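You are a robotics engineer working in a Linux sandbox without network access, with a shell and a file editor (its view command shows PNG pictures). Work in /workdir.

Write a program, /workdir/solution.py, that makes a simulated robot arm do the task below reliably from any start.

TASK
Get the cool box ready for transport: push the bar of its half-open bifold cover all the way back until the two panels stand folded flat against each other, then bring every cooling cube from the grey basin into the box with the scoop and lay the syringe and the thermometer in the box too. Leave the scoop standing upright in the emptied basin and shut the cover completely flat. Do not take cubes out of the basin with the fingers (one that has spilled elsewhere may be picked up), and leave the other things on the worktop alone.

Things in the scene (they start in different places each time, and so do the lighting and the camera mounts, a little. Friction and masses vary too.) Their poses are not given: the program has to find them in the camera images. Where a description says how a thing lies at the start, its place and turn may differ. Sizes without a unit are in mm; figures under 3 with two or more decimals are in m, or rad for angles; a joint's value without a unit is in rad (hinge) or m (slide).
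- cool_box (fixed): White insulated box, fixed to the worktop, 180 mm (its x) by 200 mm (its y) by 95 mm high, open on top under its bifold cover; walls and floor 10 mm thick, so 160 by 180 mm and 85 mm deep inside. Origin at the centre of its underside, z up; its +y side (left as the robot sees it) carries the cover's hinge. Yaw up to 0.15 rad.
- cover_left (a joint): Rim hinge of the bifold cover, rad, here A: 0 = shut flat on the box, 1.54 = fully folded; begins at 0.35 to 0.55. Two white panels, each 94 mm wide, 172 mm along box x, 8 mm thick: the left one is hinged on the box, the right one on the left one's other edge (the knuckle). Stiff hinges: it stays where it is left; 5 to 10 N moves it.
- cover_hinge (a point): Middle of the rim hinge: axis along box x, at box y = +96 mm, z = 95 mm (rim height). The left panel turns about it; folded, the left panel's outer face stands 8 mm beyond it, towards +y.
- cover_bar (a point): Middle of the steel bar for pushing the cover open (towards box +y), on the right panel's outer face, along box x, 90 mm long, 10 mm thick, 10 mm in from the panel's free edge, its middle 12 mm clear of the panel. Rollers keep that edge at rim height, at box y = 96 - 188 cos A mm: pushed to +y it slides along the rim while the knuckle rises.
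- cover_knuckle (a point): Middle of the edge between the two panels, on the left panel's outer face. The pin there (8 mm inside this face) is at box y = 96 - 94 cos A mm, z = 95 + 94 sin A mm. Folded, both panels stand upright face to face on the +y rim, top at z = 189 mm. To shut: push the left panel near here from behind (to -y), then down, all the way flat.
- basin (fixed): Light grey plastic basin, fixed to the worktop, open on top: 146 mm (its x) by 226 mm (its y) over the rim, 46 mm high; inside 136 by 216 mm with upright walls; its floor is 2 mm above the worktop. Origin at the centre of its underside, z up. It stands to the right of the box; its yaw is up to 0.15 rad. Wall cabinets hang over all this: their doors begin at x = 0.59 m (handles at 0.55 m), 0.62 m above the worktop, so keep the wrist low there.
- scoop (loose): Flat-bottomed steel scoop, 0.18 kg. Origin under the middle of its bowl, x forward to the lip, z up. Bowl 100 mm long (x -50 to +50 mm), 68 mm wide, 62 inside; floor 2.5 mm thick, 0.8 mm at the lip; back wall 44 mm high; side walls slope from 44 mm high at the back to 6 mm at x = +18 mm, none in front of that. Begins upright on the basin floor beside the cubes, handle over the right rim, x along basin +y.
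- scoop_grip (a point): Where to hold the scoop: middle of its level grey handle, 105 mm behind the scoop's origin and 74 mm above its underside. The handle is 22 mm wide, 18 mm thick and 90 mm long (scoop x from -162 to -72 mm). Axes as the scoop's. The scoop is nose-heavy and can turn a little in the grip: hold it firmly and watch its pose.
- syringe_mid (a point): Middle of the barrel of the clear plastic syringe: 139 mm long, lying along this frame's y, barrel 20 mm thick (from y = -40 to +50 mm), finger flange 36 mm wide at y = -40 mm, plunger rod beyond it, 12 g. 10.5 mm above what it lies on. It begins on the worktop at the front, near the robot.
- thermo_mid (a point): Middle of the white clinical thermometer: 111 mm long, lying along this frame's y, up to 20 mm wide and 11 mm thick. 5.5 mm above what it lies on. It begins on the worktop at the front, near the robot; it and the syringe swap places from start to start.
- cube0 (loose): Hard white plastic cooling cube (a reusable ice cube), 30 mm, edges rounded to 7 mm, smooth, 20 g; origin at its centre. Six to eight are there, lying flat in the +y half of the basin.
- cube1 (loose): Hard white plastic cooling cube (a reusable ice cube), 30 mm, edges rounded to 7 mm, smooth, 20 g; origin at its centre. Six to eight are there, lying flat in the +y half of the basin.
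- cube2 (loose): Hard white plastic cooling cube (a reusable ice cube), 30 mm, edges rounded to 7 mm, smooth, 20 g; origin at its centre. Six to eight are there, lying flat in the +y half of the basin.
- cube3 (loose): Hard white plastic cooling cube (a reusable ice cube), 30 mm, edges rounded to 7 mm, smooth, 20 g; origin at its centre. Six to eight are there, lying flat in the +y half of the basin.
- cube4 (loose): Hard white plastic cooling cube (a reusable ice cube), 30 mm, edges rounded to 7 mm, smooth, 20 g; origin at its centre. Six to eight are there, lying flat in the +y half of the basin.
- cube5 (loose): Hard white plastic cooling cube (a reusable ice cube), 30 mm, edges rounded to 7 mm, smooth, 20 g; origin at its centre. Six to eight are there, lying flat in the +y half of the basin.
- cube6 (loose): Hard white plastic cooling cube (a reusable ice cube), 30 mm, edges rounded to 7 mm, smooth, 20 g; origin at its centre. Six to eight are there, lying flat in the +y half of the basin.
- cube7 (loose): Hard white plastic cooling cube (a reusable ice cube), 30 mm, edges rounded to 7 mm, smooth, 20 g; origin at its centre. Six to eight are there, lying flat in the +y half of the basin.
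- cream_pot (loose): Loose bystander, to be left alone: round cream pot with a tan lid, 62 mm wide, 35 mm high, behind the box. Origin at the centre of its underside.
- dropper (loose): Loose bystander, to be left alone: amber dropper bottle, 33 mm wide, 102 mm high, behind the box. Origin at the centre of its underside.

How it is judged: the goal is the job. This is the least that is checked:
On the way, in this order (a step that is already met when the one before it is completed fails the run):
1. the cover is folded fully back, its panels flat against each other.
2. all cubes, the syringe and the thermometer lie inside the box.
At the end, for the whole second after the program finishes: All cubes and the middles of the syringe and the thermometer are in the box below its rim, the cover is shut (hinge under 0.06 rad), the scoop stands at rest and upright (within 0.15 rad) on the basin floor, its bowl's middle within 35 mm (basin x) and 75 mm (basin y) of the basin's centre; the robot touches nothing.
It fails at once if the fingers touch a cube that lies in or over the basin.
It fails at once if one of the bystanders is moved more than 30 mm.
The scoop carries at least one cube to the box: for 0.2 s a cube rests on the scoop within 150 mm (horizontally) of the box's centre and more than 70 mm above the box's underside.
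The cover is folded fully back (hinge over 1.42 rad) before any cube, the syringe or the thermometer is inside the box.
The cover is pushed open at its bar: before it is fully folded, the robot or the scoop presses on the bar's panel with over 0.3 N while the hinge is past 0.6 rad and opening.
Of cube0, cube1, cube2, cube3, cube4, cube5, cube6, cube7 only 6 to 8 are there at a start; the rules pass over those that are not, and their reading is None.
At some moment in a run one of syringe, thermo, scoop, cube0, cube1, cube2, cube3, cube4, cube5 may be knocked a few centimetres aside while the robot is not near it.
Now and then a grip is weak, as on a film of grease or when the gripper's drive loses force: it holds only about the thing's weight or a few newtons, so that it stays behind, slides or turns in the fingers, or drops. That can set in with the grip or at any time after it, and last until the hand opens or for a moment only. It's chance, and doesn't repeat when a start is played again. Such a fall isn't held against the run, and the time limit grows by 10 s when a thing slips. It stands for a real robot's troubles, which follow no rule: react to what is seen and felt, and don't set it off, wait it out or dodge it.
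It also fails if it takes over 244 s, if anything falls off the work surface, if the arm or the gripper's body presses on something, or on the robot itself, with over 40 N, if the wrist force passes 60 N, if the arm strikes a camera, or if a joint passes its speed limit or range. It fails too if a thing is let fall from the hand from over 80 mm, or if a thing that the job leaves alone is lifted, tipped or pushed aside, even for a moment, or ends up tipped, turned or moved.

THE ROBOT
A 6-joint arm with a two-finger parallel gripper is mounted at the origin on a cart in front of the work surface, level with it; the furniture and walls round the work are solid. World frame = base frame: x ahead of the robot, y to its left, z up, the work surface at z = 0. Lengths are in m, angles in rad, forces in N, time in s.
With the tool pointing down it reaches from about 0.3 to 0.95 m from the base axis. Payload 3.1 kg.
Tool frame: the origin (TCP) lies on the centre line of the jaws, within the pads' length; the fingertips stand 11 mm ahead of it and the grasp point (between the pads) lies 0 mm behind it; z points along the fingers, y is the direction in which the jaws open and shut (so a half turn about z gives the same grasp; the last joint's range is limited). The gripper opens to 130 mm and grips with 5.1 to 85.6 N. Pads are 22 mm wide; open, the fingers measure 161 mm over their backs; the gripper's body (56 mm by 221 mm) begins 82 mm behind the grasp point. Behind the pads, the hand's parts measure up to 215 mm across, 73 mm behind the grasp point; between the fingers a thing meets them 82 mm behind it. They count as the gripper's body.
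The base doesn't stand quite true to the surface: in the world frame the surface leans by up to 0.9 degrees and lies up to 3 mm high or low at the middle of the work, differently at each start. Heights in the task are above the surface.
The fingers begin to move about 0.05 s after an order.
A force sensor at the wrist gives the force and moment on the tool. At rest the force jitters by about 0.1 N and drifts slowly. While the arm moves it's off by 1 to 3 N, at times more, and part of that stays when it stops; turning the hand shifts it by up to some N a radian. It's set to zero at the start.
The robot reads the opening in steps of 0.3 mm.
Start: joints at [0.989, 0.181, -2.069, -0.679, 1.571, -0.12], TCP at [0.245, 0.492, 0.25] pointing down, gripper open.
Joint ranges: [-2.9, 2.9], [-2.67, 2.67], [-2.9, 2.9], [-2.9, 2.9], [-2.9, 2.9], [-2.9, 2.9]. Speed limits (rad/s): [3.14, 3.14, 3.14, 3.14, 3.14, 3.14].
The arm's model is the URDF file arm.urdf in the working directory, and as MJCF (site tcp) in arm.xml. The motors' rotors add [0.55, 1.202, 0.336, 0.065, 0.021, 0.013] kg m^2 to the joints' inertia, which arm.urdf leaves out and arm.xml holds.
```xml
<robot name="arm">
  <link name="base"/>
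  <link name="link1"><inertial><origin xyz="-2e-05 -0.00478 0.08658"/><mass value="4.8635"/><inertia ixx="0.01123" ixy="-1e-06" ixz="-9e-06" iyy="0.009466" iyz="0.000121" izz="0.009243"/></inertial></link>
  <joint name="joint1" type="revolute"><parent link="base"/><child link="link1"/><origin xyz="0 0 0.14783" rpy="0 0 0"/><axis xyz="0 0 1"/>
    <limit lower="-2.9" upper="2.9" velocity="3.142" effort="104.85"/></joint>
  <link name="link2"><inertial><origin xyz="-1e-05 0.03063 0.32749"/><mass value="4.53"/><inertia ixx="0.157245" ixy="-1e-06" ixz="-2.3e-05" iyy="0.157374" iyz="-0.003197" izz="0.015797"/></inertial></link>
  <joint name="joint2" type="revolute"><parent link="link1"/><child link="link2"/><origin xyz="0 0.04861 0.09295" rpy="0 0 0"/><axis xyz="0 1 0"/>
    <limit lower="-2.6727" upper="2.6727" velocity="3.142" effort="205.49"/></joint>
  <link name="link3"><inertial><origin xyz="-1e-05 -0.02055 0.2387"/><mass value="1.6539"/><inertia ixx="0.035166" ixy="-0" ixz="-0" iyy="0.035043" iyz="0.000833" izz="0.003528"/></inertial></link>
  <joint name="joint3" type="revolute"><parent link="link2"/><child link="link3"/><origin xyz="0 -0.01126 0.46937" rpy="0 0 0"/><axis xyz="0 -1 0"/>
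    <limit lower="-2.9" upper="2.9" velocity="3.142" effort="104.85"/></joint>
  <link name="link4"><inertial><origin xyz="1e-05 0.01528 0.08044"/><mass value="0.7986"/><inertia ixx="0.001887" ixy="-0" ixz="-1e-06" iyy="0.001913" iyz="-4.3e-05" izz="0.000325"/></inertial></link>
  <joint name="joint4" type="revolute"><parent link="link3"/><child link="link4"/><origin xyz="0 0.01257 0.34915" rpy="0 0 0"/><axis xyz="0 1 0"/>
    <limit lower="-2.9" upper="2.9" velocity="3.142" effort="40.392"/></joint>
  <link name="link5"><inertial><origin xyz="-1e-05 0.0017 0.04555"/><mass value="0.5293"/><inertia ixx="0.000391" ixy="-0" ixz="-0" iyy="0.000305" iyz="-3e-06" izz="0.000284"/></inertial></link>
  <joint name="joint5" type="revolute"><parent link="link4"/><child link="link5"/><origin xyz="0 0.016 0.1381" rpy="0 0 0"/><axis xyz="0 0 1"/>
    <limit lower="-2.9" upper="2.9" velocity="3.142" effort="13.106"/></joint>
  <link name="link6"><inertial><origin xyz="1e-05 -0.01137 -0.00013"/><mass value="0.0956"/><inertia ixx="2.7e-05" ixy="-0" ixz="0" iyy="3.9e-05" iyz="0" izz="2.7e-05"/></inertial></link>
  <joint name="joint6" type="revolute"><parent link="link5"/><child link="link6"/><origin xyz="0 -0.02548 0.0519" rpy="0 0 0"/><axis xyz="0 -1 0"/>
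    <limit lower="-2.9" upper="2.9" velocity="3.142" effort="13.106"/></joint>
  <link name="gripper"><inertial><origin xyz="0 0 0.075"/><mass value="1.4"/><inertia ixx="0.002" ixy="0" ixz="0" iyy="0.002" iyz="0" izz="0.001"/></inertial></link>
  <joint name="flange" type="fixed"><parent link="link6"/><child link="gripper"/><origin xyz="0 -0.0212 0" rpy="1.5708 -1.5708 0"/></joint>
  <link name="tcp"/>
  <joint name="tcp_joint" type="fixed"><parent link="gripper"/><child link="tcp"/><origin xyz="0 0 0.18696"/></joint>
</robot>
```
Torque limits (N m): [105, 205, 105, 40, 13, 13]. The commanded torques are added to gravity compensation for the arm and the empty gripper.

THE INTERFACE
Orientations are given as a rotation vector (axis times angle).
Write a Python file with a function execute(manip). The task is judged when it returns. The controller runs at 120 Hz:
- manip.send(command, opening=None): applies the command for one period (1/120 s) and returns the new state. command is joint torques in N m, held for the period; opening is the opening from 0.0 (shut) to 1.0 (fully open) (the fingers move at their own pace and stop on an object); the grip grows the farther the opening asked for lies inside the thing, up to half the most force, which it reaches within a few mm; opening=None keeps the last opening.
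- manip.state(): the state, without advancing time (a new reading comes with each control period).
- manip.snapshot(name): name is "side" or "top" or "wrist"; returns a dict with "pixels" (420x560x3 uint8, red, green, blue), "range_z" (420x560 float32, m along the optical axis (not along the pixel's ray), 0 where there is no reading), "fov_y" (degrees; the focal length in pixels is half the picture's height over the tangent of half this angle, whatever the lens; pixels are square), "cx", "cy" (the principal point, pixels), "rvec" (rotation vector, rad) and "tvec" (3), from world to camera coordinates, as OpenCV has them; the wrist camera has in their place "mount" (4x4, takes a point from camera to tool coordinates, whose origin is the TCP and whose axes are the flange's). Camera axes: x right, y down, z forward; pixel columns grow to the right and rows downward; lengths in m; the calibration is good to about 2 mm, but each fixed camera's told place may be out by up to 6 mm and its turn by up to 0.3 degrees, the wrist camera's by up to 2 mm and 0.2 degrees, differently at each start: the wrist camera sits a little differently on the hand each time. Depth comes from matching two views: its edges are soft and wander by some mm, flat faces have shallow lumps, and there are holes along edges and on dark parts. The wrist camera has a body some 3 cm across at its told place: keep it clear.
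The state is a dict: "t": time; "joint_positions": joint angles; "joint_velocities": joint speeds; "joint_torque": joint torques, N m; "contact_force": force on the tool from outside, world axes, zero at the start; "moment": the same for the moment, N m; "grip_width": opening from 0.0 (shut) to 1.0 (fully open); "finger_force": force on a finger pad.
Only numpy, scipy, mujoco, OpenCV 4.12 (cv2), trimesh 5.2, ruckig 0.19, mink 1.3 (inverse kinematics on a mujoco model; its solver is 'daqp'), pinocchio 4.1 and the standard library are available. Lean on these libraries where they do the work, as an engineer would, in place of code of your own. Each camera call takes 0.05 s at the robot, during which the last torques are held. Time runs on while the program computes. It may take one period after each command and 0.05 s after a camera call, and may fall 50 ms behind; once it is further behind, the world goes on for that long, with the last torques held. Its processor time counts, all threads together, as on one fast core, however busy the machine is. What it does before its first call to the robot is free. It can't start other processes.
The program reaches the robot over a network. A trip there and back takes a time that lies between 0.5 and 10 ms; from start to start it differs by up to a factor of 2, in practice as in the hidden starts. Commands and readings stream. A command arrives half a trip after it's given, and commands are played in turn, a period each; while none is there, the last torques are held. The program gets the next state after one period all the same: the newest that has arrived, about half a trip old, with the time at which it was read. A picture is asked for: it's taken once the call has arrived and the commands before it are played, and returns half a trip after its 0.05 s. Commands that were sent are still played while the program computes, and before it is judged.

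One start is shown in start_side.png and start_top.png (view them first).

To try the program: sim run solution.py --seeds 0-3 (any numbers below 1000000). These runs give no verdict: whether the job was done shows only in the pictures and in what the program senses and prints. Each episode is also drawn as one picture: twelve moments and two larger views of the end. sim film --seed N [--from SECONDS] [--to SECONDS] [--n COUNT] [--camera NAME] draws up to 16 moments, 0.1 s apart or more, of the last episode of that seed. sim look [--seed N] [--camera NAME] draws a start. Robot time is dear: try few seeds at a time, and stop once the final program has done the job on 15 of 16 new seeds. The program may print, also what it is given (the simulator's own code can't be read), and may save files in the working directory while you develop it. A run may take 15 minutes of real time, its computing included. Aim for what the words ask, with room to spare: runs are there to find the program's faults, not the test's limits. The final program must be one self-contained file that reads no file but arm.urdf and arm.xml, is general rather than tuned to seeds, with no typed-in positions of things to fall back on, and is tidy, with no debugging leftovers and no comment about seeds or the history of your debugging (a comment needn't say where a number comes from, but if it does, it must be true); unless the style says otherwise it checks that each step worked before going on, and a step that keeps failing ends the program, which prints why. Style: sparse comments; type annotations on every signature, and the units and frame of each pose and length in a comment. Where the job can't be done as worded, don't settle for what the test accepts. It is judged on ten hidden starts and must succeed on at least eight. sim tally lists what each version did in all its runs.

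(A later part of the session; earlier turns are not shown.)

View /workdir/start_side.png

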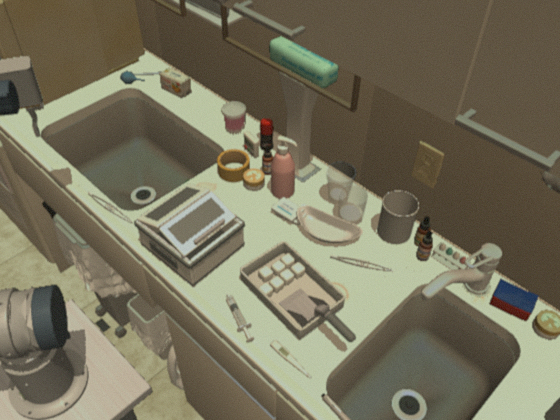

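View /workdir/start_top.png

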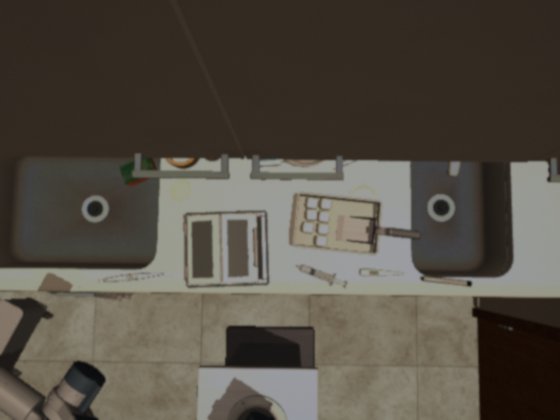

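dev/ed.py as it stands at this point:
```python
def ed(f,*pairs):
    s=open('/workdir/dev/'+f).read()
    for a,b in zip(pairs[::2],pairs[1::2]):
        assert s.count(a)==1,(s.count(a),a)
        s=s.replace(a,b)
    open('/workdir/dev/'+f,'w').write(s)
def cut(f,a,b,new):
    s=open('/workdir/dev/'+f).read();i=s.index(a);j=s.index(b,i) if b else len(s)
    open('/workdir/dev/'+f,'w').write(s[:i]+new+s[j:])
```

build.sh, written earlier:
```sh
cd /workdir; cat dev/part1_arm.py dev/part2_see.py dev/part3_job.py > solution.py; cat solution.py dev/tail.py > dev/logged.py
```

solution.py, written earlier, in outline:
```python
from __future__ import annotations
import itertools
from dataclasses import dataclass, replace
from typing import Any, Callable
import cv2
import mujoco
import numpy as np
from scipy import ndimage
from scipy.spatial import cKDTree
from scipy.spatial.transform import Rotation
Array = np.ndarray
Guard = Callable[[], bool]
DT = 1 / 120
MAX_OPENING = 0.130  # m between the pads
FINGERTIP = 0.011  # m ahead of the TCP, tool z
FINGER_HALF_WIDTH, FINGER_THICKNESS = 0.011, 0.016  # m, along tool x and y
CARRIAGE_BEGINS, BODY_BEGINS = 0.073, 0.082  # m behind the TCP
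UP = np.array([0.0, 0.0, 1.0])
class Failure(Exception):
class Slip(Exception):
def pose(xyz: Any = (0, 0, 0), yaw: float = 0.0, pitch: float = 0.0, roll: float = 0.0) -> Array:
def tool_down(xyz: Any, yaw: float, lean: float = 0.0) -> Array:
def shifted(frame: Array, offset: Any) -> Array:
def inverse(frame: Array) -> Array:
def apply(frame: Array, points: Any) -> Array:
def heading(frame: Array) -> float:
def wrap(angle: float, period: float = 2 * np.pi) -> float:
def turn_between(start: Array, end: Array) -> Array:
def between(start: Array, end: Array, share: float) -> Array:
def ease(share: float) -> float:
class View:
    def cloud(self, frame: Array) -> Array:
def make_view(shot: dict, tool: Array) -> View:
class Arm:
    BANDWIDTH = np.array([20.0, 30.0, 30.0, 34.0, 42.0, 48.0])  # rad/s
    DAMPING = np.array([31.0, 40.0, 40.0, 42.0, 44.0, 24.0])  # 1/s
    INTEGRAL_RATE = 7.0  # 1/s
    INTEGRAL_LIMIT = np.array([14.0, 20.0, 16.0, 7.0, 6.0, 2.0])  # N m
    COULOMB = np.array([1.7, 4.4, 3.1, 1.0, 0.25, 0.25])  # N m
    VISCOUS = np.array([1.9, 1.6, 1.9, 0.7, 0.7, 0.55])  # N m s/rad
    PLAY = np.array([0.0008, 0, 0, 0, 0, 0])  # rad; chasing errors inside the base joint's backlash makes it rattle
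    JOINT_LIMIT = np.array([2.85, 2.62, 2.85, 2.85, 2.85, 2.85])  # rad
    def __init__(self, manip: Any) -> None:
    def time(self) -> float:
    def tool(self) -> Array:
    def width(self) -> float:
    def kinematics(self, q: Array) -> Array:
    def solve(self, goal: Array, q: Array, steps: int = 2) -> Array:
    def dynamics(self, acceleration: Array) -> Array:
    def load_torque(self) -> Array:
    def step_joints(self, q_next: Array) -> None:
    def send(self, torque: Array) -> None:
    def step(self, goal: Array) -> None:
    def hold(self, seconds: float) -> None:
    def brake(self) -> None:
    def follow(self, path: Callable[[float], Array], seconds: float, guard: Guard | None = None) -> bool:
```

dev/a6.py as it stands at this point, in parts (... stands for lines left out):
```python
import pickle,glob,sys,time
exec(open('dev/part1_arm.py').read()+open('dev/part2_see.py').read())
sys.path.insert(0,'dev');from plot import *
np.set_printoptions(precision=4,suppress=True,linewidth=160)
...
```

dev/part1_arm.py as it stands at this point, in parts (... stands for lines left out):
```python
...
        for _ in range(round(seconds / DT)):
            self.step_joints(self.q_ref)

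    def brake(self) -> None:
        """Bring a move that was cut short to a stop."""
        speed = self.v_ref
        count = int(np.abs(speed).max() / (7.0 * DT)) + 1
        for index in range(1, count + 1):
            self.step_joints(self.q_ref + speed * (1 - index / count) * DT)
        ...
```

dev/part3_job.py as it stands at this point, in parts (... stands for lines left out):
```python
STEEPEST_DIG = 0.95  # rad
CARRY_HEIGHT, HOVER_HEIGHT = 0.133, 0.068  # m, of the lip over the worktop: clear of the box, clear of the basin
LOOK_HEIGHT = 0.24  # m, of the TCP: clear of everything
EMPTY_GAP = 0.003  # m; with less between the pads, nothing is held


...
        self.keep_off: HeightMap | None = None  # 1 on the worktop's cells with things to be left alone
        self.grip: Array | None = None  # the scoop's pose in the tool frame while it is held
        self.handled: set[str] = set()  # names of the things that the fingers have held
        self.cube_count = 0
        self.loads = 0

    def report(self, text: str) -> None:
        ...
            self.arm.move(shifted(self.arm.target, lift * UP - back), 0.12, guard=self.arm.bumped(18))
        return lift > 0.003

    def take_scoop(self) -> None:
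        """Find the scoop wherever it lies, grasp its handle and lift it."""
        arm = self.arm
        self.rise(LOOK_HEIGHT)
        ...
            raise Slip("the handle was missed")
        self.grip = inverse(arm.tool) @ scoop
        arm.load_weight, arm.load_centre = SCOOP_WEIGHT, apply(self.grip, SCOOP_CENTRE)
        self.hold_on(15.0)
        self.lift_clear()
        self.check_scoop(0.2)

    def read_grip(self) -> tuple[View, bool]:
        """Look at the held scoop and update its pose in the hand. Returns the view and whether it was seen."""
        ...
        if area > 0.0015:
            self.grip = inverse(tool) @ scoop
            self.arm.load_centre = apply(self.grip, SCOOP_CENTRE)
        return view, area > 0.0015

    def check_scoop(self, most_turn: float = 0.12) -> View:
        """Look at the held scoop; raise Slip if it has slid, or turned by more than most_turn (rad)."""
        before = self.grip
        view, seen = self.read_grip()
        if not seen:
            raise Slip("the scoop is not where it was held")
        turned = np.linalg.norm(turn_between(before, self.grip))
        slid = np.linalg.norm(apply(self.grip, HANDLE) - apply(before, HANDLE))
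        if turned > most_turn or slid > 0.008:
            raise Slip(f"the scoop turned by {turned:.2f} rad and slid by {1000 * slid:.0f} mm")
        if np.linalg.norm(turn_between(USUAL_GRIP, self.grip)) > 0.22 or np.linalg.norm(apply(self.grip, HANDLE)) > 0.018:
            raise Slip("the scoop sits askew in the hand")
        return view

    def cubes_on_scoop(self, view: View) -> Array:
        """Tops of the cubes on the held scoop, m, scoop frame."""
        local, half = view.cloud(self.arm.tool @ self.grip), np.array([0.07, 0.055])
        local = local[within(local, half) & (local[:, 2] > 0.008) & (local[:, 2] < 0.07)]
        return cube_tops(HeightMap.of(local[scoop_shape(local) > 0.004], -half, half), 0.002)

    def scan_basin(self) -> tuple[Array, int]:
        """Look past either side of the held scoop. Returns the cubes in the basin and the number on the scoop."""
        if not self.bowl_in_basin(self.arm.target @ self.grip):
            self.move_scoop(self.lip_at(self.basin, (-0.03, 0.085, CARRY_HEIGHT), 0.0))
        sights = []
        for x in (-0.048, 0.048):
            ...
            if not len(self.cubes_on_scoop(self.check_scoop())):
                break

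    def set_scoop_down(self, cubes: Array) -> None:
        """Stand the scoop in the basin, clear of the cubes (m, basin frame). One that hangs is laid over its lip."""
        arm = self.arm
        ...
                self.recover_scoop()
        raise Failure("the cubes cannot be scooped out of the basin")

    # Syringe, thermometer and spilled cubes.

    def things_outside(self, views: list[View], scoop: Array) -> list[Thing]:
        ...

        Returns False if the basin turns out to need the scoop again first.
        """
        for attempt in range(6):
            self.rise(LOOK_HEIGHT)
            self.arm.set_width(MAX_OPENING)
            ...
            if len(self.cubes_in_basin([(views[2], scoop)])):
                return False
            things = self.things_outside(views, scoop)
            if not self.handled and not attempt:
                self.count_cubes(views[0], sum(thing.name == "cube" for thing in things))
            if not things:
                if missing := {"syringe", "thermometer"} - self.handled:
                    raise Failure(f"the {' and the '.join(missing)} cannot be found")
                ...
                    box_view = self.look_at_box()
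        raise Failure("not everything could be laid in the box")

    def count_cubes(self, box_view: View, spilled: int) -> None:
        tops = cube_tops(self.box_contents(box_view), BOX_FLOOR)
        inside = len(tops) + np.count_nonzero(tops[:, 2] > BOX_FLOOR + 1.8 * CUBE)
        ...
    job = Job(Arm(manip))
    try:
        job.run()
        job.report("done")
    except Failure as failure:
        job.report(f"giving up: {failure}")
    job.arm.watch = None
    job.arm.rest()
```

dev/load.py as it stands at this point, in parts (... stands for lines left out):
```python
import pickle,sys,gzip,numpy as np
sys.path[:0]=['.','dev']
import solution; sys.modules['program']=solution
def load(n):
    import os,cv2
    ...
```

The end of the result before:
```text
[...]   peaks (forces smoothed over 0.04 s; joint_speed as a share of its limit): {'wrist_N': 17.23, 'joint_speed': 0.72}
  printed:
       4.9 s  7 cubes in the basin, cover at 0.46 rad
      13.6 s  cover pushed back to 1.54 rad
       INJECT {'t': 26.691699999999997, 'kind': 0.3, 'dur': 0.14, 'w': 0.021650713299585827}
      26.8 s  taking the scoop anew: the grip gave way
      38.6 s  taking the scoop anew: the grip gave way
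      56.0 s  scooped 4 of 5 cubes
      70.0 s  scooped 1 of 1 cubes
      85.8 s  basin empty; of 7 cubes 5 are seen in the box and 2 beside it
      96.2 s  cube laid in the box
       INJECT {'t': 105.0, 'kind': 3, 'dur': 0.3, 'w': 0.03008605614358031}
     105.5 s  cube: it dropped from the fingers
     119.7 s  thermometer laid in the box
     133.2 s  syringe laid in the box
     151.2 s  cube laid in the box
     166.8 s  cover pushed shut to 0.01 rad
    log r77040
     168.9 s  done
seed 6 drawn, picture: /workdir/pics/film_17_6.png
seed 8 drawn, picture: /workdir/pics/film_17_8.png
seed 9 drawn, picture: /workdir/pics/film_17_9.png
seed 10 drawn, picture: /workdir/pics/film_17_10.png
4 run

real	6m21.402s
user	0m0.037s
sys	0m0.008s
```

```bash
cd /workdir; python dev/lg.py r79030 27 58 | grep -v check_; cp pics/b.png pics/c2.png; cp pics/a.png pics/c1.png;  python dev/lg.py r79030 92 153
```

View /workdir/pics/c1.png

View /workdir/pics/c2.png

View /workdir/pics/b.png

```text
dig               21.0   28.0 (array([ 0.01 , -0.013, -0.   ]), array([ 0.47 ,  0.288, -0.05 ])) [{'lane': np.float64(-0.032), 'start': np.float64(-0.003999999999999934), 'behind': [(np.float64(-0.108), 0.046)], 'flattest': 0.09}]
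pour              28.0   29.1 (array([ 0.01 , -0.013, -0.   ]), array([ 0.47 ,  0.288, -0.05 ])) 
set_scoop_down    32.9   36.8  
recover_scoop     29.1   36.8  
take_scoop        36.8   42.4 (array([ 0.018, -0.009,  0.002]), array([0.96 , 0.685, 0.442])) 
set_scoop_down    45.9   49.5  
recover_scoop     42.5   49.5  
take_scoop        49.5   55.0 (array([ 0.015, -0.008, -0.003]), array([1.038, 0.771, 0.797])) 
dig               57.0   63.9 (array([ 0.005, -0.006,  0.003]), array([ 1.631, -0.487,  1.446])) [{'lane': np.float64(0.032), 'start': np.float64(-0.003999999999999934), 'behind': [(np.float64(-0.108), 0.046)], 'flattest': 0.09}]
pick              96.8  102.7  [{'name': 'cube', 'middle': array([ 0.529, -0.089,  0.031]), 'yaw': np.float64(0.11065722283572099), 'slope': 0.0, 'ends': array([-0.015,  0.015]), 'width': 0.03, 'thickness': 0.03, 'tips': 0.008}]
lay_in_box       102.7  104.5  [{'name': 'cube', 'middle': array([ 0.531, -0.087,  0.031]), 'yaw': np.float64(4.71238898038469), 'slope': -0.0, 'ends': array([-0.015,  0.015]), 'width': 0.03, 'thickness': 0.03, 'tips': 0.008}]
pick             108.7  115.9  [{'name': 'thermometer', 'middle': array([ 0.395, -0.161,  0.011]), 'yaw': 1.232637059281779, 'slope': 0.0, 'ends': array([-0.068,  0.049]), 'width': 0.02, 'thickness': 0.011, 'tips': 0.001}]
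lay_in_box       115.9  120.3  [{'name': 'thermometer', 'middle': array([ 0.397, -0.157,  0.011]), 'yaw': 4.3549336555236655, 'slope': -0.0, 'ends': array([-0.046,  0.069]), 'width': 0.02, 'thickness': 0.011, 'tips': 0.001}]
pick             123.7  129.4  [{'name': 'syringe', 'middle': array([ 0.408, -0.263,  0.02 ]), 'yaw': 1.6236574597243347, 'slope': 0.0, 'ends': array([-0.073,  0.068]), 'width': 0.02, 'thickness': 0.021, 'tips': 0.003}]
lay_in_box       129.4  134.0  [{'name': 'syringe', 'middle': array([ 0.408, -0.263,  0.02 ]), 'yaw': 4.765048373746552, 'slope': -0.0, 'ends': array([-0.07,  0.07]), 'width': 0.02, 'thickness': 0.021, 'tips': 0.003}]
shut_cover       140.2  149.8
```

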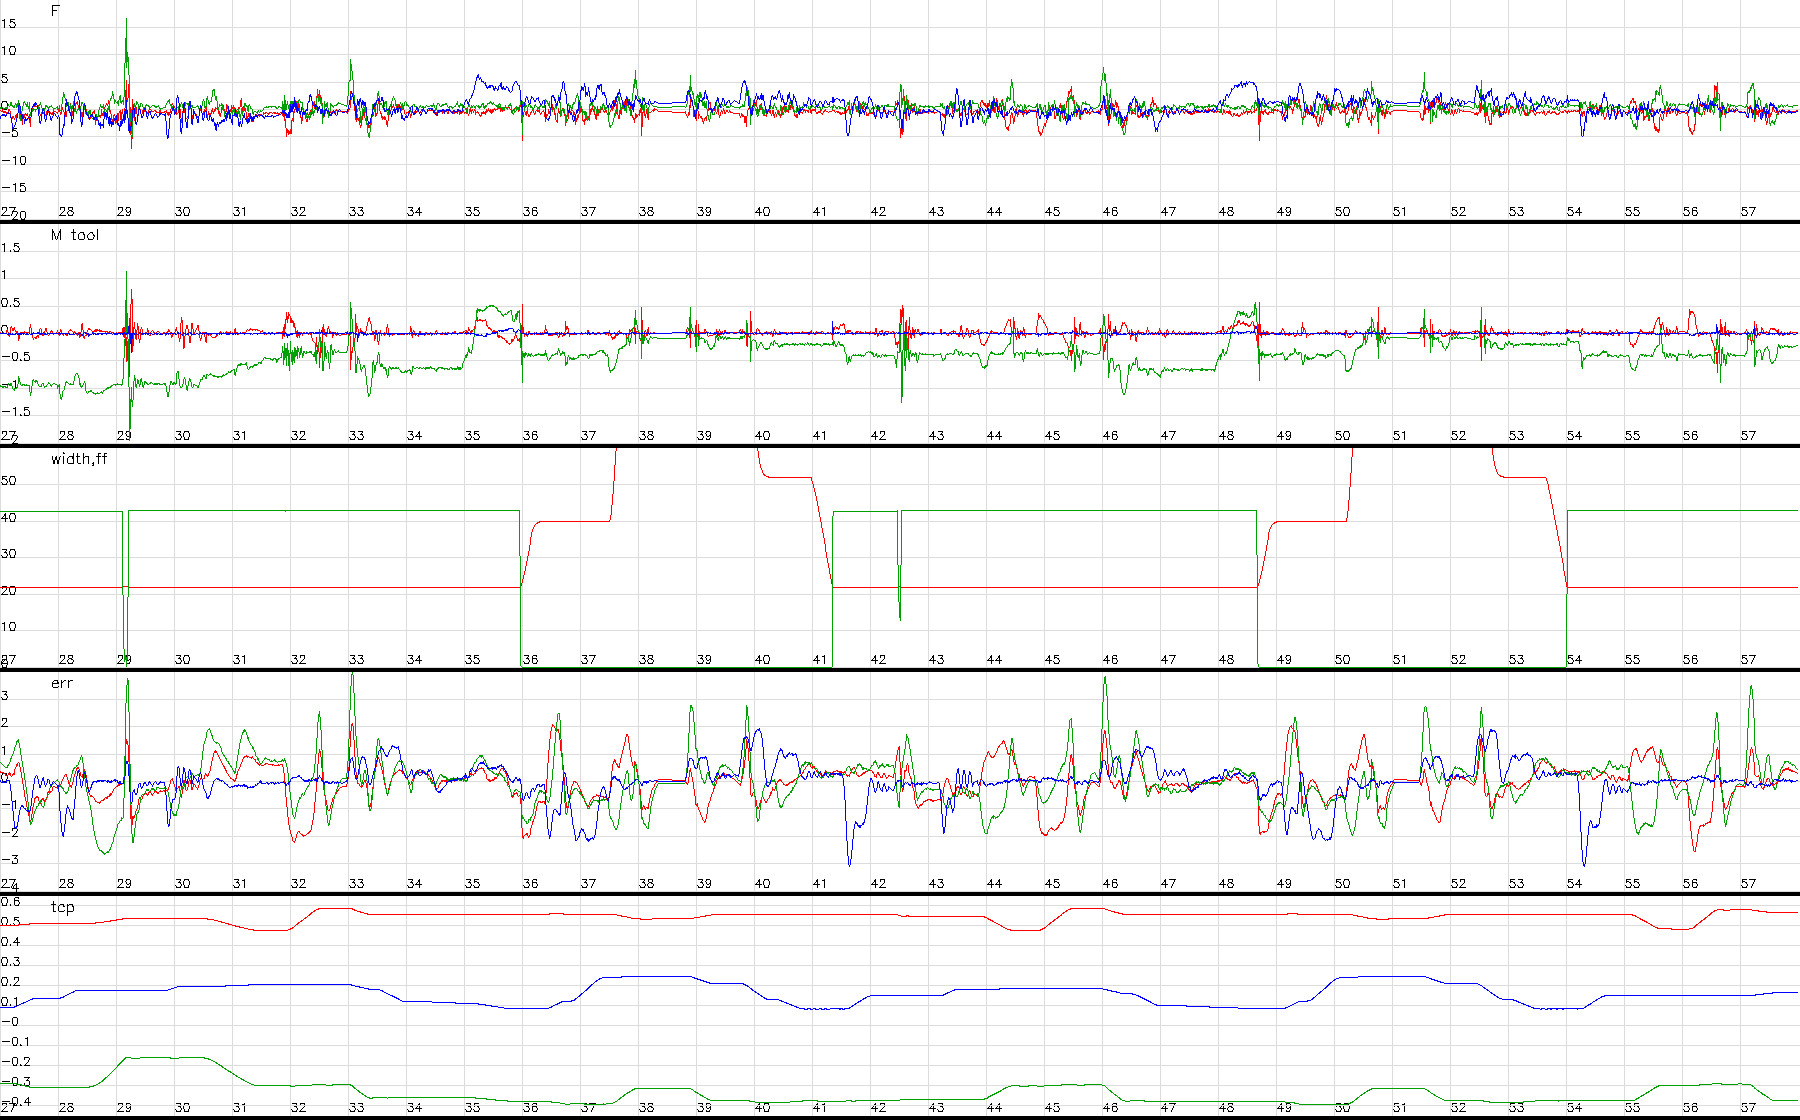

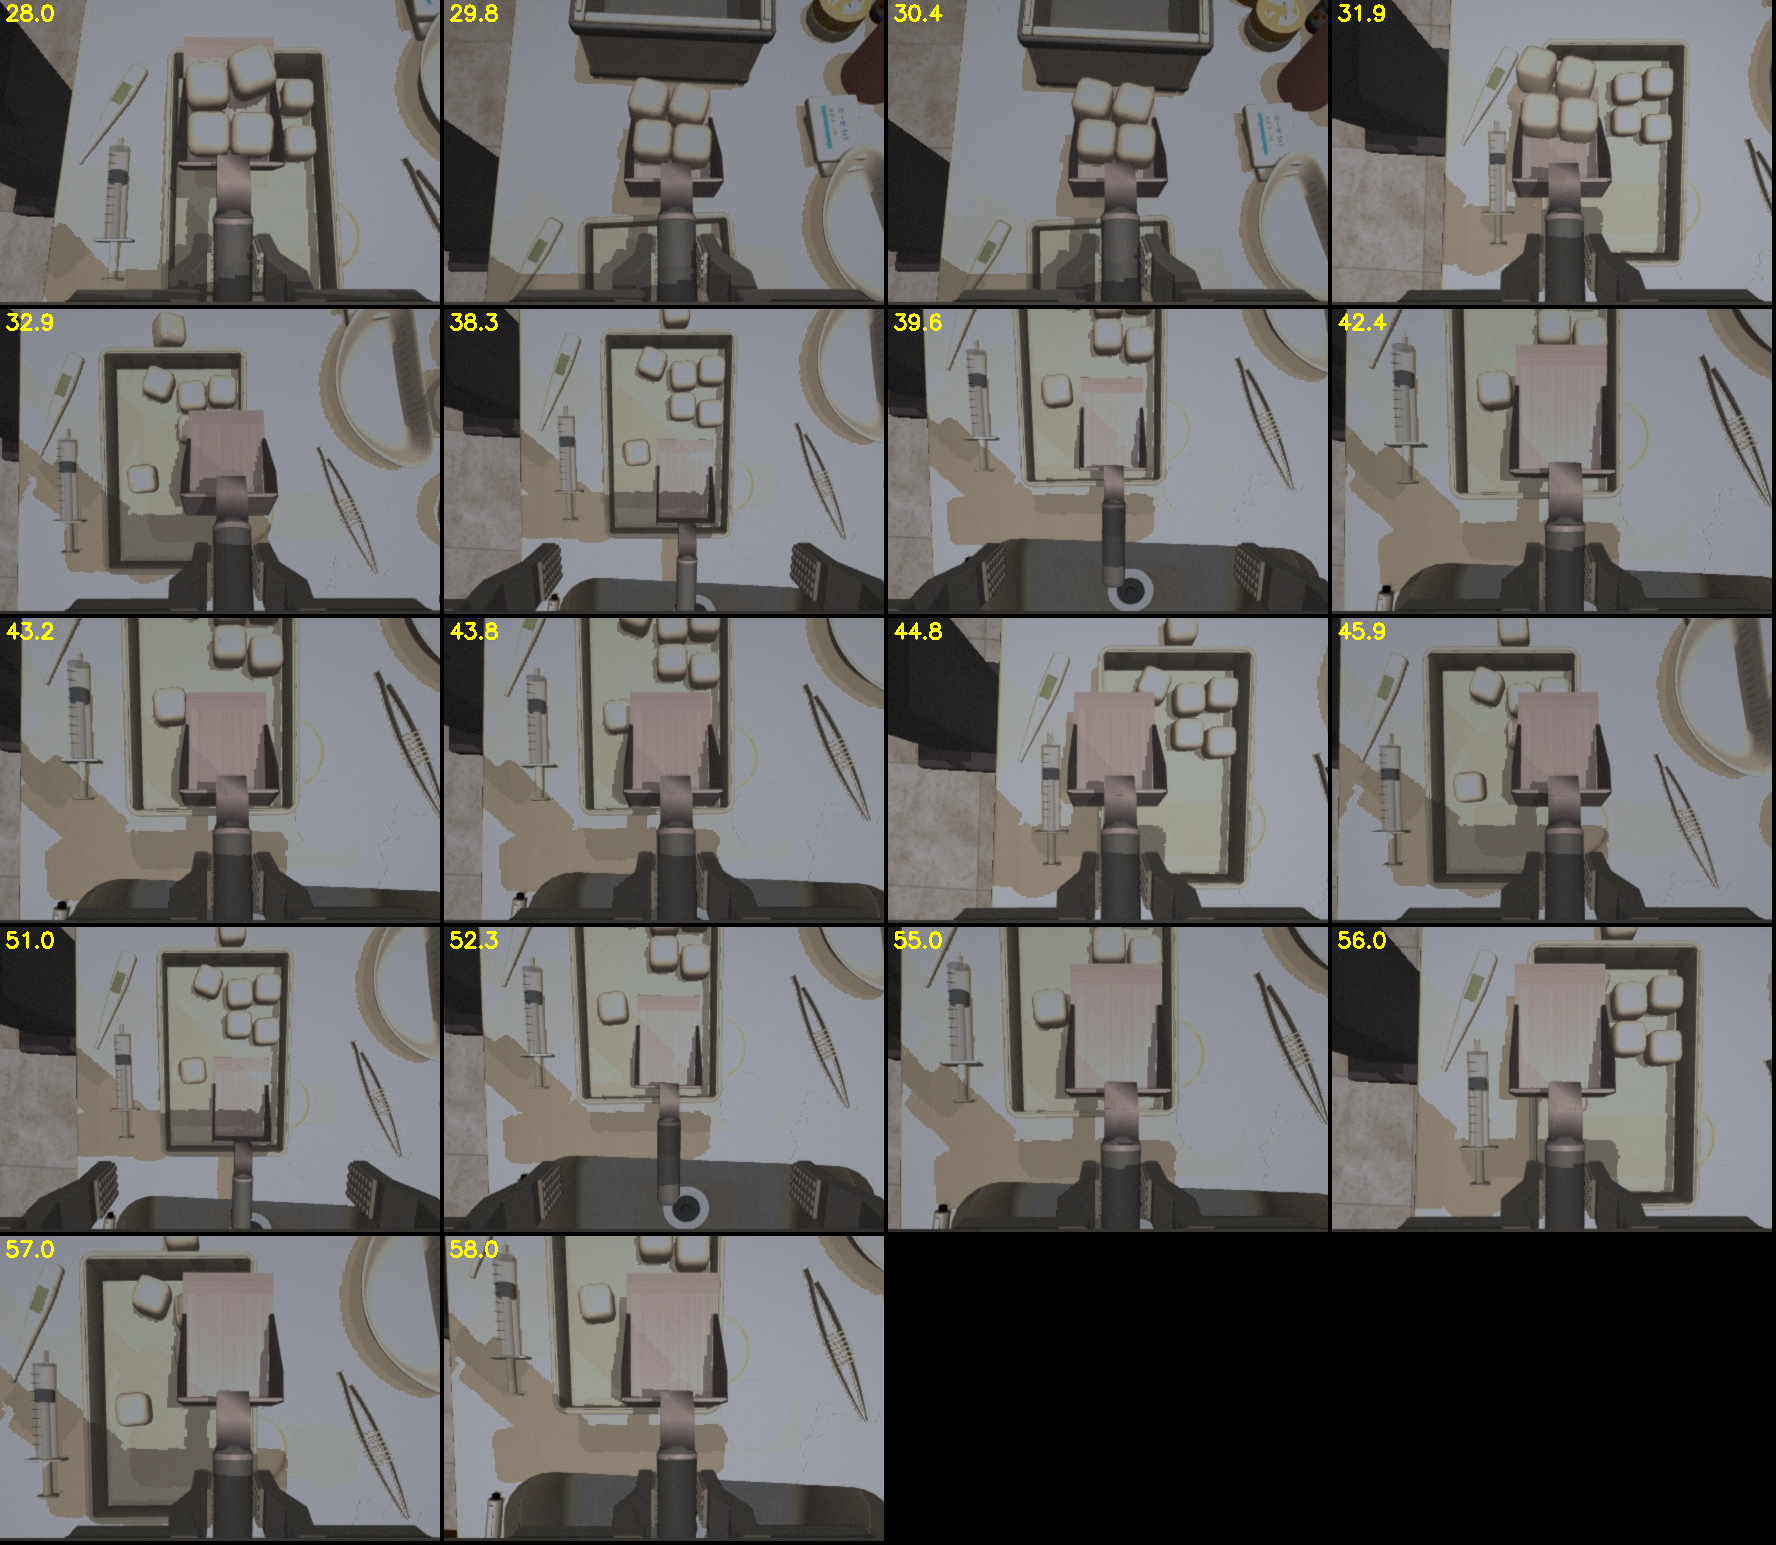

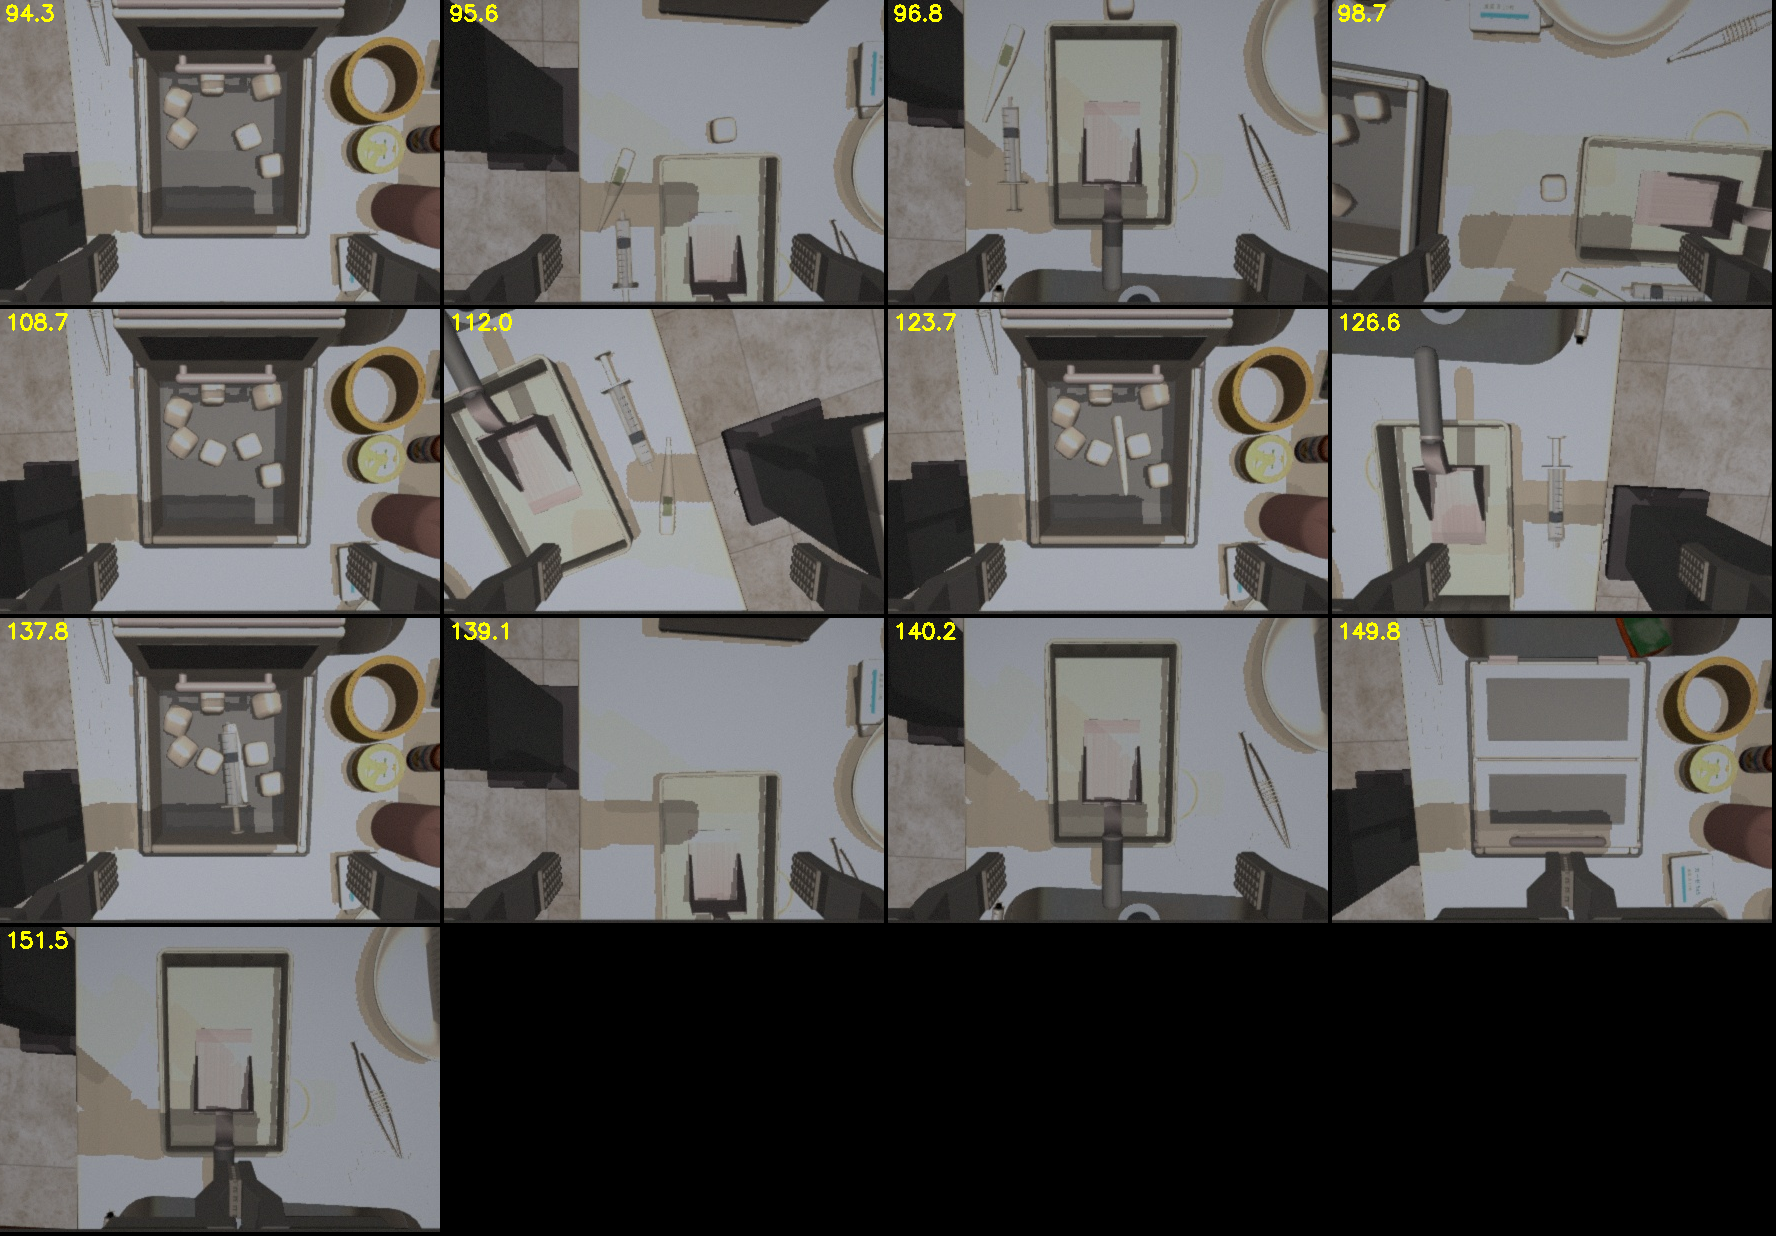

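```bash
cd /workdir/dev; python - <<'E'
from ed import *
ed('part1_arm.py','''    def brake(self) -> None:
        """Bring a move that was cut short to a stop."""''','''    def brake(self, rate: float = 7.0) -> None:
        """Bring a move that was cut short to a stop, at a rate in rad/s^2."""''','(7.0 * DT)','(rate * DT)')
f='part3_job.py'
ed(f,'''        if np.linalg.norm(turn_between(USUAL_GRIP, self.grip)) > 0.22 or np.linalg.norm(apply(self.grip, HANDLE)) > 0.018:
            raise Slip("the scoop sits askew in the hand")
        return view
''','''        return view

    def grip_is_near_usual(self, turn: float, slide: float) -> bool:
        """Whether the scoop sits in the hand as it should, within a turn (rad) and a slide (m)."""
        return bool(np.linalg.norm(turn_between(USUAL_GRIP, self.grip)) < turn
                    and np.linalg.norm(apply(self.grip, HANDLE)) < slide)
''','''        self.hold_on(15.0)
        self.lift_clear()
        self.check_scoop(0.2)
''','''        self.hold_on(FIRM_GRIP)
        self.lift_clear()
        return len(self.cubes_on_scoop(self.check_scoop(0.2)))
''','''    def take_scoop(self) -> None:
        """Find the scoop wherever it lies, grasp its handle and lift it."""''','''    def take_scoop(self) -> int:
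        """Find the scoop wherever it lies, grasp its handle and lift it. Returns how many cubes it holds."""''',
'''EMPTY_GAP =''','''FIRM_GRIP = 15.0  # N on a pad
EMPTY_GAP =''','''        if not self.bowl_in_basin(self.arm.target @ self.grip):
''','''        if not self.grip_is_near_usual(0.22, 0.018):
            raise Slip("the scoop sits askew in the hand")
        if not self.bowl_in_basin(self.arm.target @ self.grip):
''')
cut(f,'    def set_scoop_down','    # Syringe, thermometer and spilled','''    def levelled(self, lip: Any, share: float = 1.0) -> tuple[Array, float]:
        """Tool pose with the lip at a point (m, basin frame) and the scoop as level as the hand can lean.

        Also returns the nose-down pitch (rad) that is left; share scales how much of it the pose has.
        """
        level = self.lip_at(self.basin, lip, 0.0)
        _, lean, roll = Rotation.from_matrix((inverse(tool_down(lip, heading(level))) @ level)[:3, :3]).as_euler("ZYX")
        hanging, canted = lean - np.clip(lean, -0.5, 0.35), roll - np.clip(roll, -0.6, 0.6)
        return self.basin @ pose(lip, ALONG_Y, share * hanging, -canted) @ inverse(self.grip @ LIP), hanging

    def shift_scoop(self, x: float, y: float) -> None:
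        """Move the lip to over a point (m, basin frame) without lowering the bowl, however the scoop is held."""
        tool = self.levelled((x, y, 0))[0]
        now, then = (apply(held @ self.grip, BOWL_CORNERS)[:, 2].min() for held in (self.arm.target, tool))
        self.arm.move(shifted(tool, (now - then) * UP), 0.15, 0.8, self.arm.bumped(20), self.grip @ LIP)

    def set_scoop_down(self, cubes: Array) -> None:
        """Stand the scoop in the basin, clear of the cubes (m, basin frame). One that hangs is laid over its lip."""
        arm = self.arm

        def cost(spot: tuple[float, float]) -> float:
            overlap = np.minimum(0.052 - np.abs(cubes[:, 0] - spot[0]), 0.07 - np.abs(cubes[:, 1] - spot[1] + 0.05))
            return 50 * np.maximum(overlap, 0).sum() + abs(spot[0]) + abs(spot[1] - 0.035)

        x, y = min(itertools.product(np.linspace(-0.028, 0.028, 9), np.linspace(0.002, 0.098, 9)), key=cost)
        self.shift_scoop(x, y)
        resting, hanging = self.levelled((x, y, 0))
        resting = shifted(resting, (BASIN_FLOOR - apply(inverse(self.basin) @ resting @ self.grip, BOWL_CORNERS)[:, 2].min()) * UP)
        if arm.move(shifted(resting, 0.006 * UP), 0.1, guard=arm.bumped(8)):
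            arm.touch_down(shifted(resting, -0.005 * UP), 1.5)
        if hanging > 0.03:
            start = arm.target

            def laying(share: float) -> Array:
                first, now = (self.levelled((x, y, 0), left)[0] for left in (1.0, 1.0 - share))
                return shifted(start, (now - first)[:3, 3])

            arm.follow(laying, 0.5 + 2 * hanging, arm.bumped(15))
        self.release_scoop()

    def release_scoop(self) -> None:
        self.let_go(0.04)
        self.arm.move(self.arm.target @ pose((0, 0, -0.04)), 0.15)

    def return_scoop(self, loaded: bool) -> None:
        """Bring a scoop that sits badly in the hand over the basin, look for a free place and stand it there."""
        for _ in range(3):
            if not self.lift_clear():
                break
            self.read_grip()  # it may have swung further, once off the ground
        sights = []
        for x in (0.0,) if loaded else (0.05, -0.05):
            self.shift_scoop(x, 0.05)
            sights.append((self.read_grip()[0], self.arm.tool @ self.grip))
        self.set_scoop_down(self.cubes_in_basin(sights))

    def recover_scoop(self) -> int:
        """Deal with a slip. Returns the number of cubes on a scoop that is held well enough to be emptied first.

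        Otherwise the hand ends up open, and a scoop that it still held stands in the basin.
        """
        arm = self.arm
        arm.watch = None
        arm.brake(3.0)
        arm.hold(0.15)
        try:
            if self.grip is not None and arm.width > EMPTY_GAP:
                self.hold_on(0.0)
                view, seen = self.read_grip()
                scoop, load = arm.tool @ self.grip, len(self.cubes_on_scoop(view))
                low = apply(inverse(self.basin) @ scoop, BOWL_CORNERS)[:, 2].min() < 0.012 and arm.tool[2, 3] < 0.11
                if not (low and self.bowl_in_basin(scoop)):
                    if seen and load and arm.state["finger_force"] > FIRM_GRIP and self.grip_is_near_usual(0.6, 0.045):
                        self.hold_on(FIRM_GRIP)
                        return load
                    self.return_scoop(load > 0)
                    return 0
        except Slip as slip:
            self.report(f"scoop: {slip}")
            arm.brake()
        self.release_scoop()
        return 0

    def empty_basin(self, cover_open: bool = True) -> None:
        """Scoop all cubes into the box and stand the scoop in the basin."""
        failed: list[Stroke] = []
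        slips = load = 0
        while len(failed) < 5 and slips < 8 and self.loads < 10:
            try:
                if self.grip is None:
                    load = self.take_scoop()
                if not load:
                    cubes, load = self.scan_basin()
                    if not load and not len(cubes):
                        self.set_scoop_down(cubes)
                        return
                if not cover_open:
                    self.return_scoop(load > 0)
                    raise Failure("a cube was overlooked in the basin")
                if not load:
                    failed.append(plan_stroke(self.basin, cubes, failed))
                    load = self.dig(failed[-1])
                    self.report(f"scooped {load} of {len(cubes)} cubes")
                if load:
                    failed.clear()
                    self.pour()
                    load = 0
            except Slip as slip:
                self.report(f"scoop: {slip}")
                slips += 1
                load = self.recover_scoop()
        raise Failure("the cubes cannot be scooped out of the basin")

''')
ed(f,'''            if not self.handled and not attempt:
                self.count_cubes(views[0], sum(thing.name == "cube" for thing in things))
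''','''            spilled = [thing for thing in things if thing.name == "cube"]
            if spilled and attempt < 3:
                things = spilled
            elif self.handled <= {"cube"}:
                self.count_cubes(views[0])
''','for attempt in range(6):','for attempt in range(8):','''        self.cube_count = 0
''','''        self.cube_count = 0  # at the start
        self.cubes_packed = 0  # seen in the box before anything was laid on them
''')
cut(f,'    def count_cubes','    def pick','''    def count_cubes(self, box_view: View) -> None:
        tops = cube_tops(self.box_contents(box_view), BOX_FLOOR)
        self.cubes_packed = len(tops) + np.count_nonzero(tops[:, 2] > BOX_FLOOR + 1.8 * CUBE)
        self.report(f"{self.cubes_packed} of {self.cube_count} cubes seen in the box")

''')
ed(f,'''        job.run()
        job.report("done")
''','''        job.run()
        missing = job.cube_count - job.cubes_packed
        job.report(f"finished, but {missing} cube(s) are unaccounted for" if missing > 0 else "done")
''','''    job.arm.watch = None
''','''    job.arm.watch = None
    job.arm.brake()
''')
E
cat >> tail.py <<'E'

_modes=[f[0] for f in _F]
if 'backdump' in _modes:
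    _pour=Job.pour
    def _p(self):
        if not getattr(self,'_did',0):
            self._did=1; fr=self.basin@pose(yaw=np.pi); print('   INJECT backdump')
            self.move_scoop(self.lip_at(fr,(0,0.06,0.093),CARRY_PITCH),spin=.9)
            self.move_scoop(self.lip_at(fr,(0,0.075,0.03),.7),.1,.6); self.move_scoop(self.lip_at(fr,(0,0.03,0.07),.8),.05)
            self.move_scoop(self.lip_at(self.basin,(0,0.04,0.093),0.1),spin=.9); return
        _pour(self)
    Job.pour=_p
if 'drag' in _modes:
    _pg=plan_grasp; _seen=set()
    def plan_grasp(t,o):
        if t.name not in _seen: _seen.add(t.name); return None
        return _pg(t,o)
if 'side' in _modes:
    _sb=Job.scan_basin
    def _b(self):
        if self.loads==1 and not getattr(self,'_did',0):
            self._did=1; _sb(self); print('   INJECT side')
            self.move_scoop(self.basin@pose((0.02,0.02,0.055),ALONG_Y,0,1.0)@inverse(self.grip@LIP)); self.arm.set_width(.04); self.arm.watch=None; self.arm.hold(.5); self.grip=None; raise Slip('test')
        return _sb(self)
    Job.scan_basin=_b
E
cd ..; cat > dev/faults.json <<'E'
[[["backdump",0,0,0,0]],
 [["drag",0,0,0,0],["pour",1,1.0,0.3,0.16]],
 [["side",0,0,0,0]]]
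E
rm -f dev/claim*; sh dev/build.sh; python -c "import solution" && time sim run dev/logged.py --seeds 11-13
```

```text
seed 11: ran (146.97 s, 2.77 s of it while the program computed)
  peaks (forces smoothed over 0.04 s; joint_speed as a share of its limit): {'wrist_N': 50.14, 'joint_speed': 0.74}
  printed:
       4.8 s  8 cubes in the basin, cover at 0.38 rad
      13.4 s  cover pushed back to 1.53 rad
      27.7 s  scooped 4 of 8 cubes
       INJECT backdump
      48.6 s  scooped 4 of 6 cubes
      71.6 s  scooped 2 of 2 cubes
      95.3 s  cube: it dropped from the fingers
     102.8 s  6 of 8 cubes seen in the box
     114.1 s  thermometer laid in the box
     128.2 s  syringe laid in the box
     143.1 s  cover pushed shut to 0.01 rad
    log r19022
     145.2 s  finished, but 2 cube(s) are unaccounted for
seed 12: ran (203.25 s, 5.16 s of it while the program computed)
  peaks (forces smoothed over 0.04 s; joint_speed as a share of its limit): {'wrist_N': 17.48, 'joint_speed': 0.73}
  printed:
       4.9 s  8 cubes in the basin, cover at 0.43 rad
      13.4 s  cover pushed back to 1.54 rad
      20.1 s  scoop: the scoop turned by 0.15 rad and slid by 2 mm
      41.5 s  scooped 4 of 8 cubes
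       INJECT {'t': 42.525, 'kind': 0.3, 'dur': 0.16, 'w': 0.021650713299585827}
      42.7 s  scoop: the grip gave way
      48.1 s  scoop: the scoop turned by 0.13 rad and slid by 1 mm
      70.7 s  scooped 4 of 4 cubes
      95.0 s  cube: there was no room for the fingers, so it was drawn aside
     111.6 s  cube laid in the box
     128.4 s  cube laid in the box
     134.6 s  8 of 8 cubes seen in the box
     142.4 s  thermometer: there was no room for the fingers, so it was drawn aside
     153.6 s  syringe: there was no room for the fingers, so it was drawn aside
     160.0 s  8 of 8 cubes seen in the box
     171.2 s  thermometer laid in the box
     184.1 s  syringe laid in the box
     199.2 s  cover pushed shut to 0.01 rad
    log r38254
     201.4 s  done
seed 13: ran (38.16 s, 1.54 s of it while the program computed)
  peaks (forces smoothed over 0.04 s; joint_speed as a share of its limit): {'wrist_N': 15.36, 'joint_speed': 0.86}
  printed:
       4.8 s  6 cubes in the basin, cover at 0.38 rad
      13.3 s  cover pushed back to 1.55 rad
      27.6 s  scooped 3 of 6 cubes
       INJECT side
    Traceback (most recent call last):
      File "/workdir/dev/logged.py", line 1148, in move_scoop
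        if not self.arm.move(goal, speed, spin, self.arm.bumped(14), self.grip):
               ~~~~~~~~~~~~~^^^^^^^^^^^^^^^^^^^^^^^^^^^^^^^^^^^^^^^^^^^^^^^^^^^
      File "/workdir/dev/logged.py", line 276, in move
        return self.follow(path, seconds, guard)
               ~~~~~~~~~~~^^^^^^^^^^^^^^^^^^^^^^
      File "/workdir/dev/logged.py", line 250, in follow
        self.step(path(ease(index / count)))
        ~~~~~~~~~^^^^^^^^^^^^^^^^^^^^^^^^^^^
      File "/workdir/dev/logged.py", line 232, in step
        self.step_joints(self.solve(goal, self.q_ref))
        ~~~~~~~~~~~~~~~~^^^^^^^^^^^^^^^^^^^^^^^^^^^^^^
      File "/workdir/dev/logged.py", line 206, in step_joints
        raise Failure("a move would pass a joint's range or speed limit")
    program.Failure: a move would pass a joint's range or speed limit
    log r82171
      36.5 s  giving up: a move would pass a joint's range or speed limit
seed 11 drawn, picture: /workdir/pics/film_20_11.png
seed 12 drawn, picture: /workdir/pics/film_20_12.png
seed 13 drawn, picture: /workdir/pics/film_20_13.png
3 run

real	6m39.574s
user	0m0.023s
sys	0m0.019s
```

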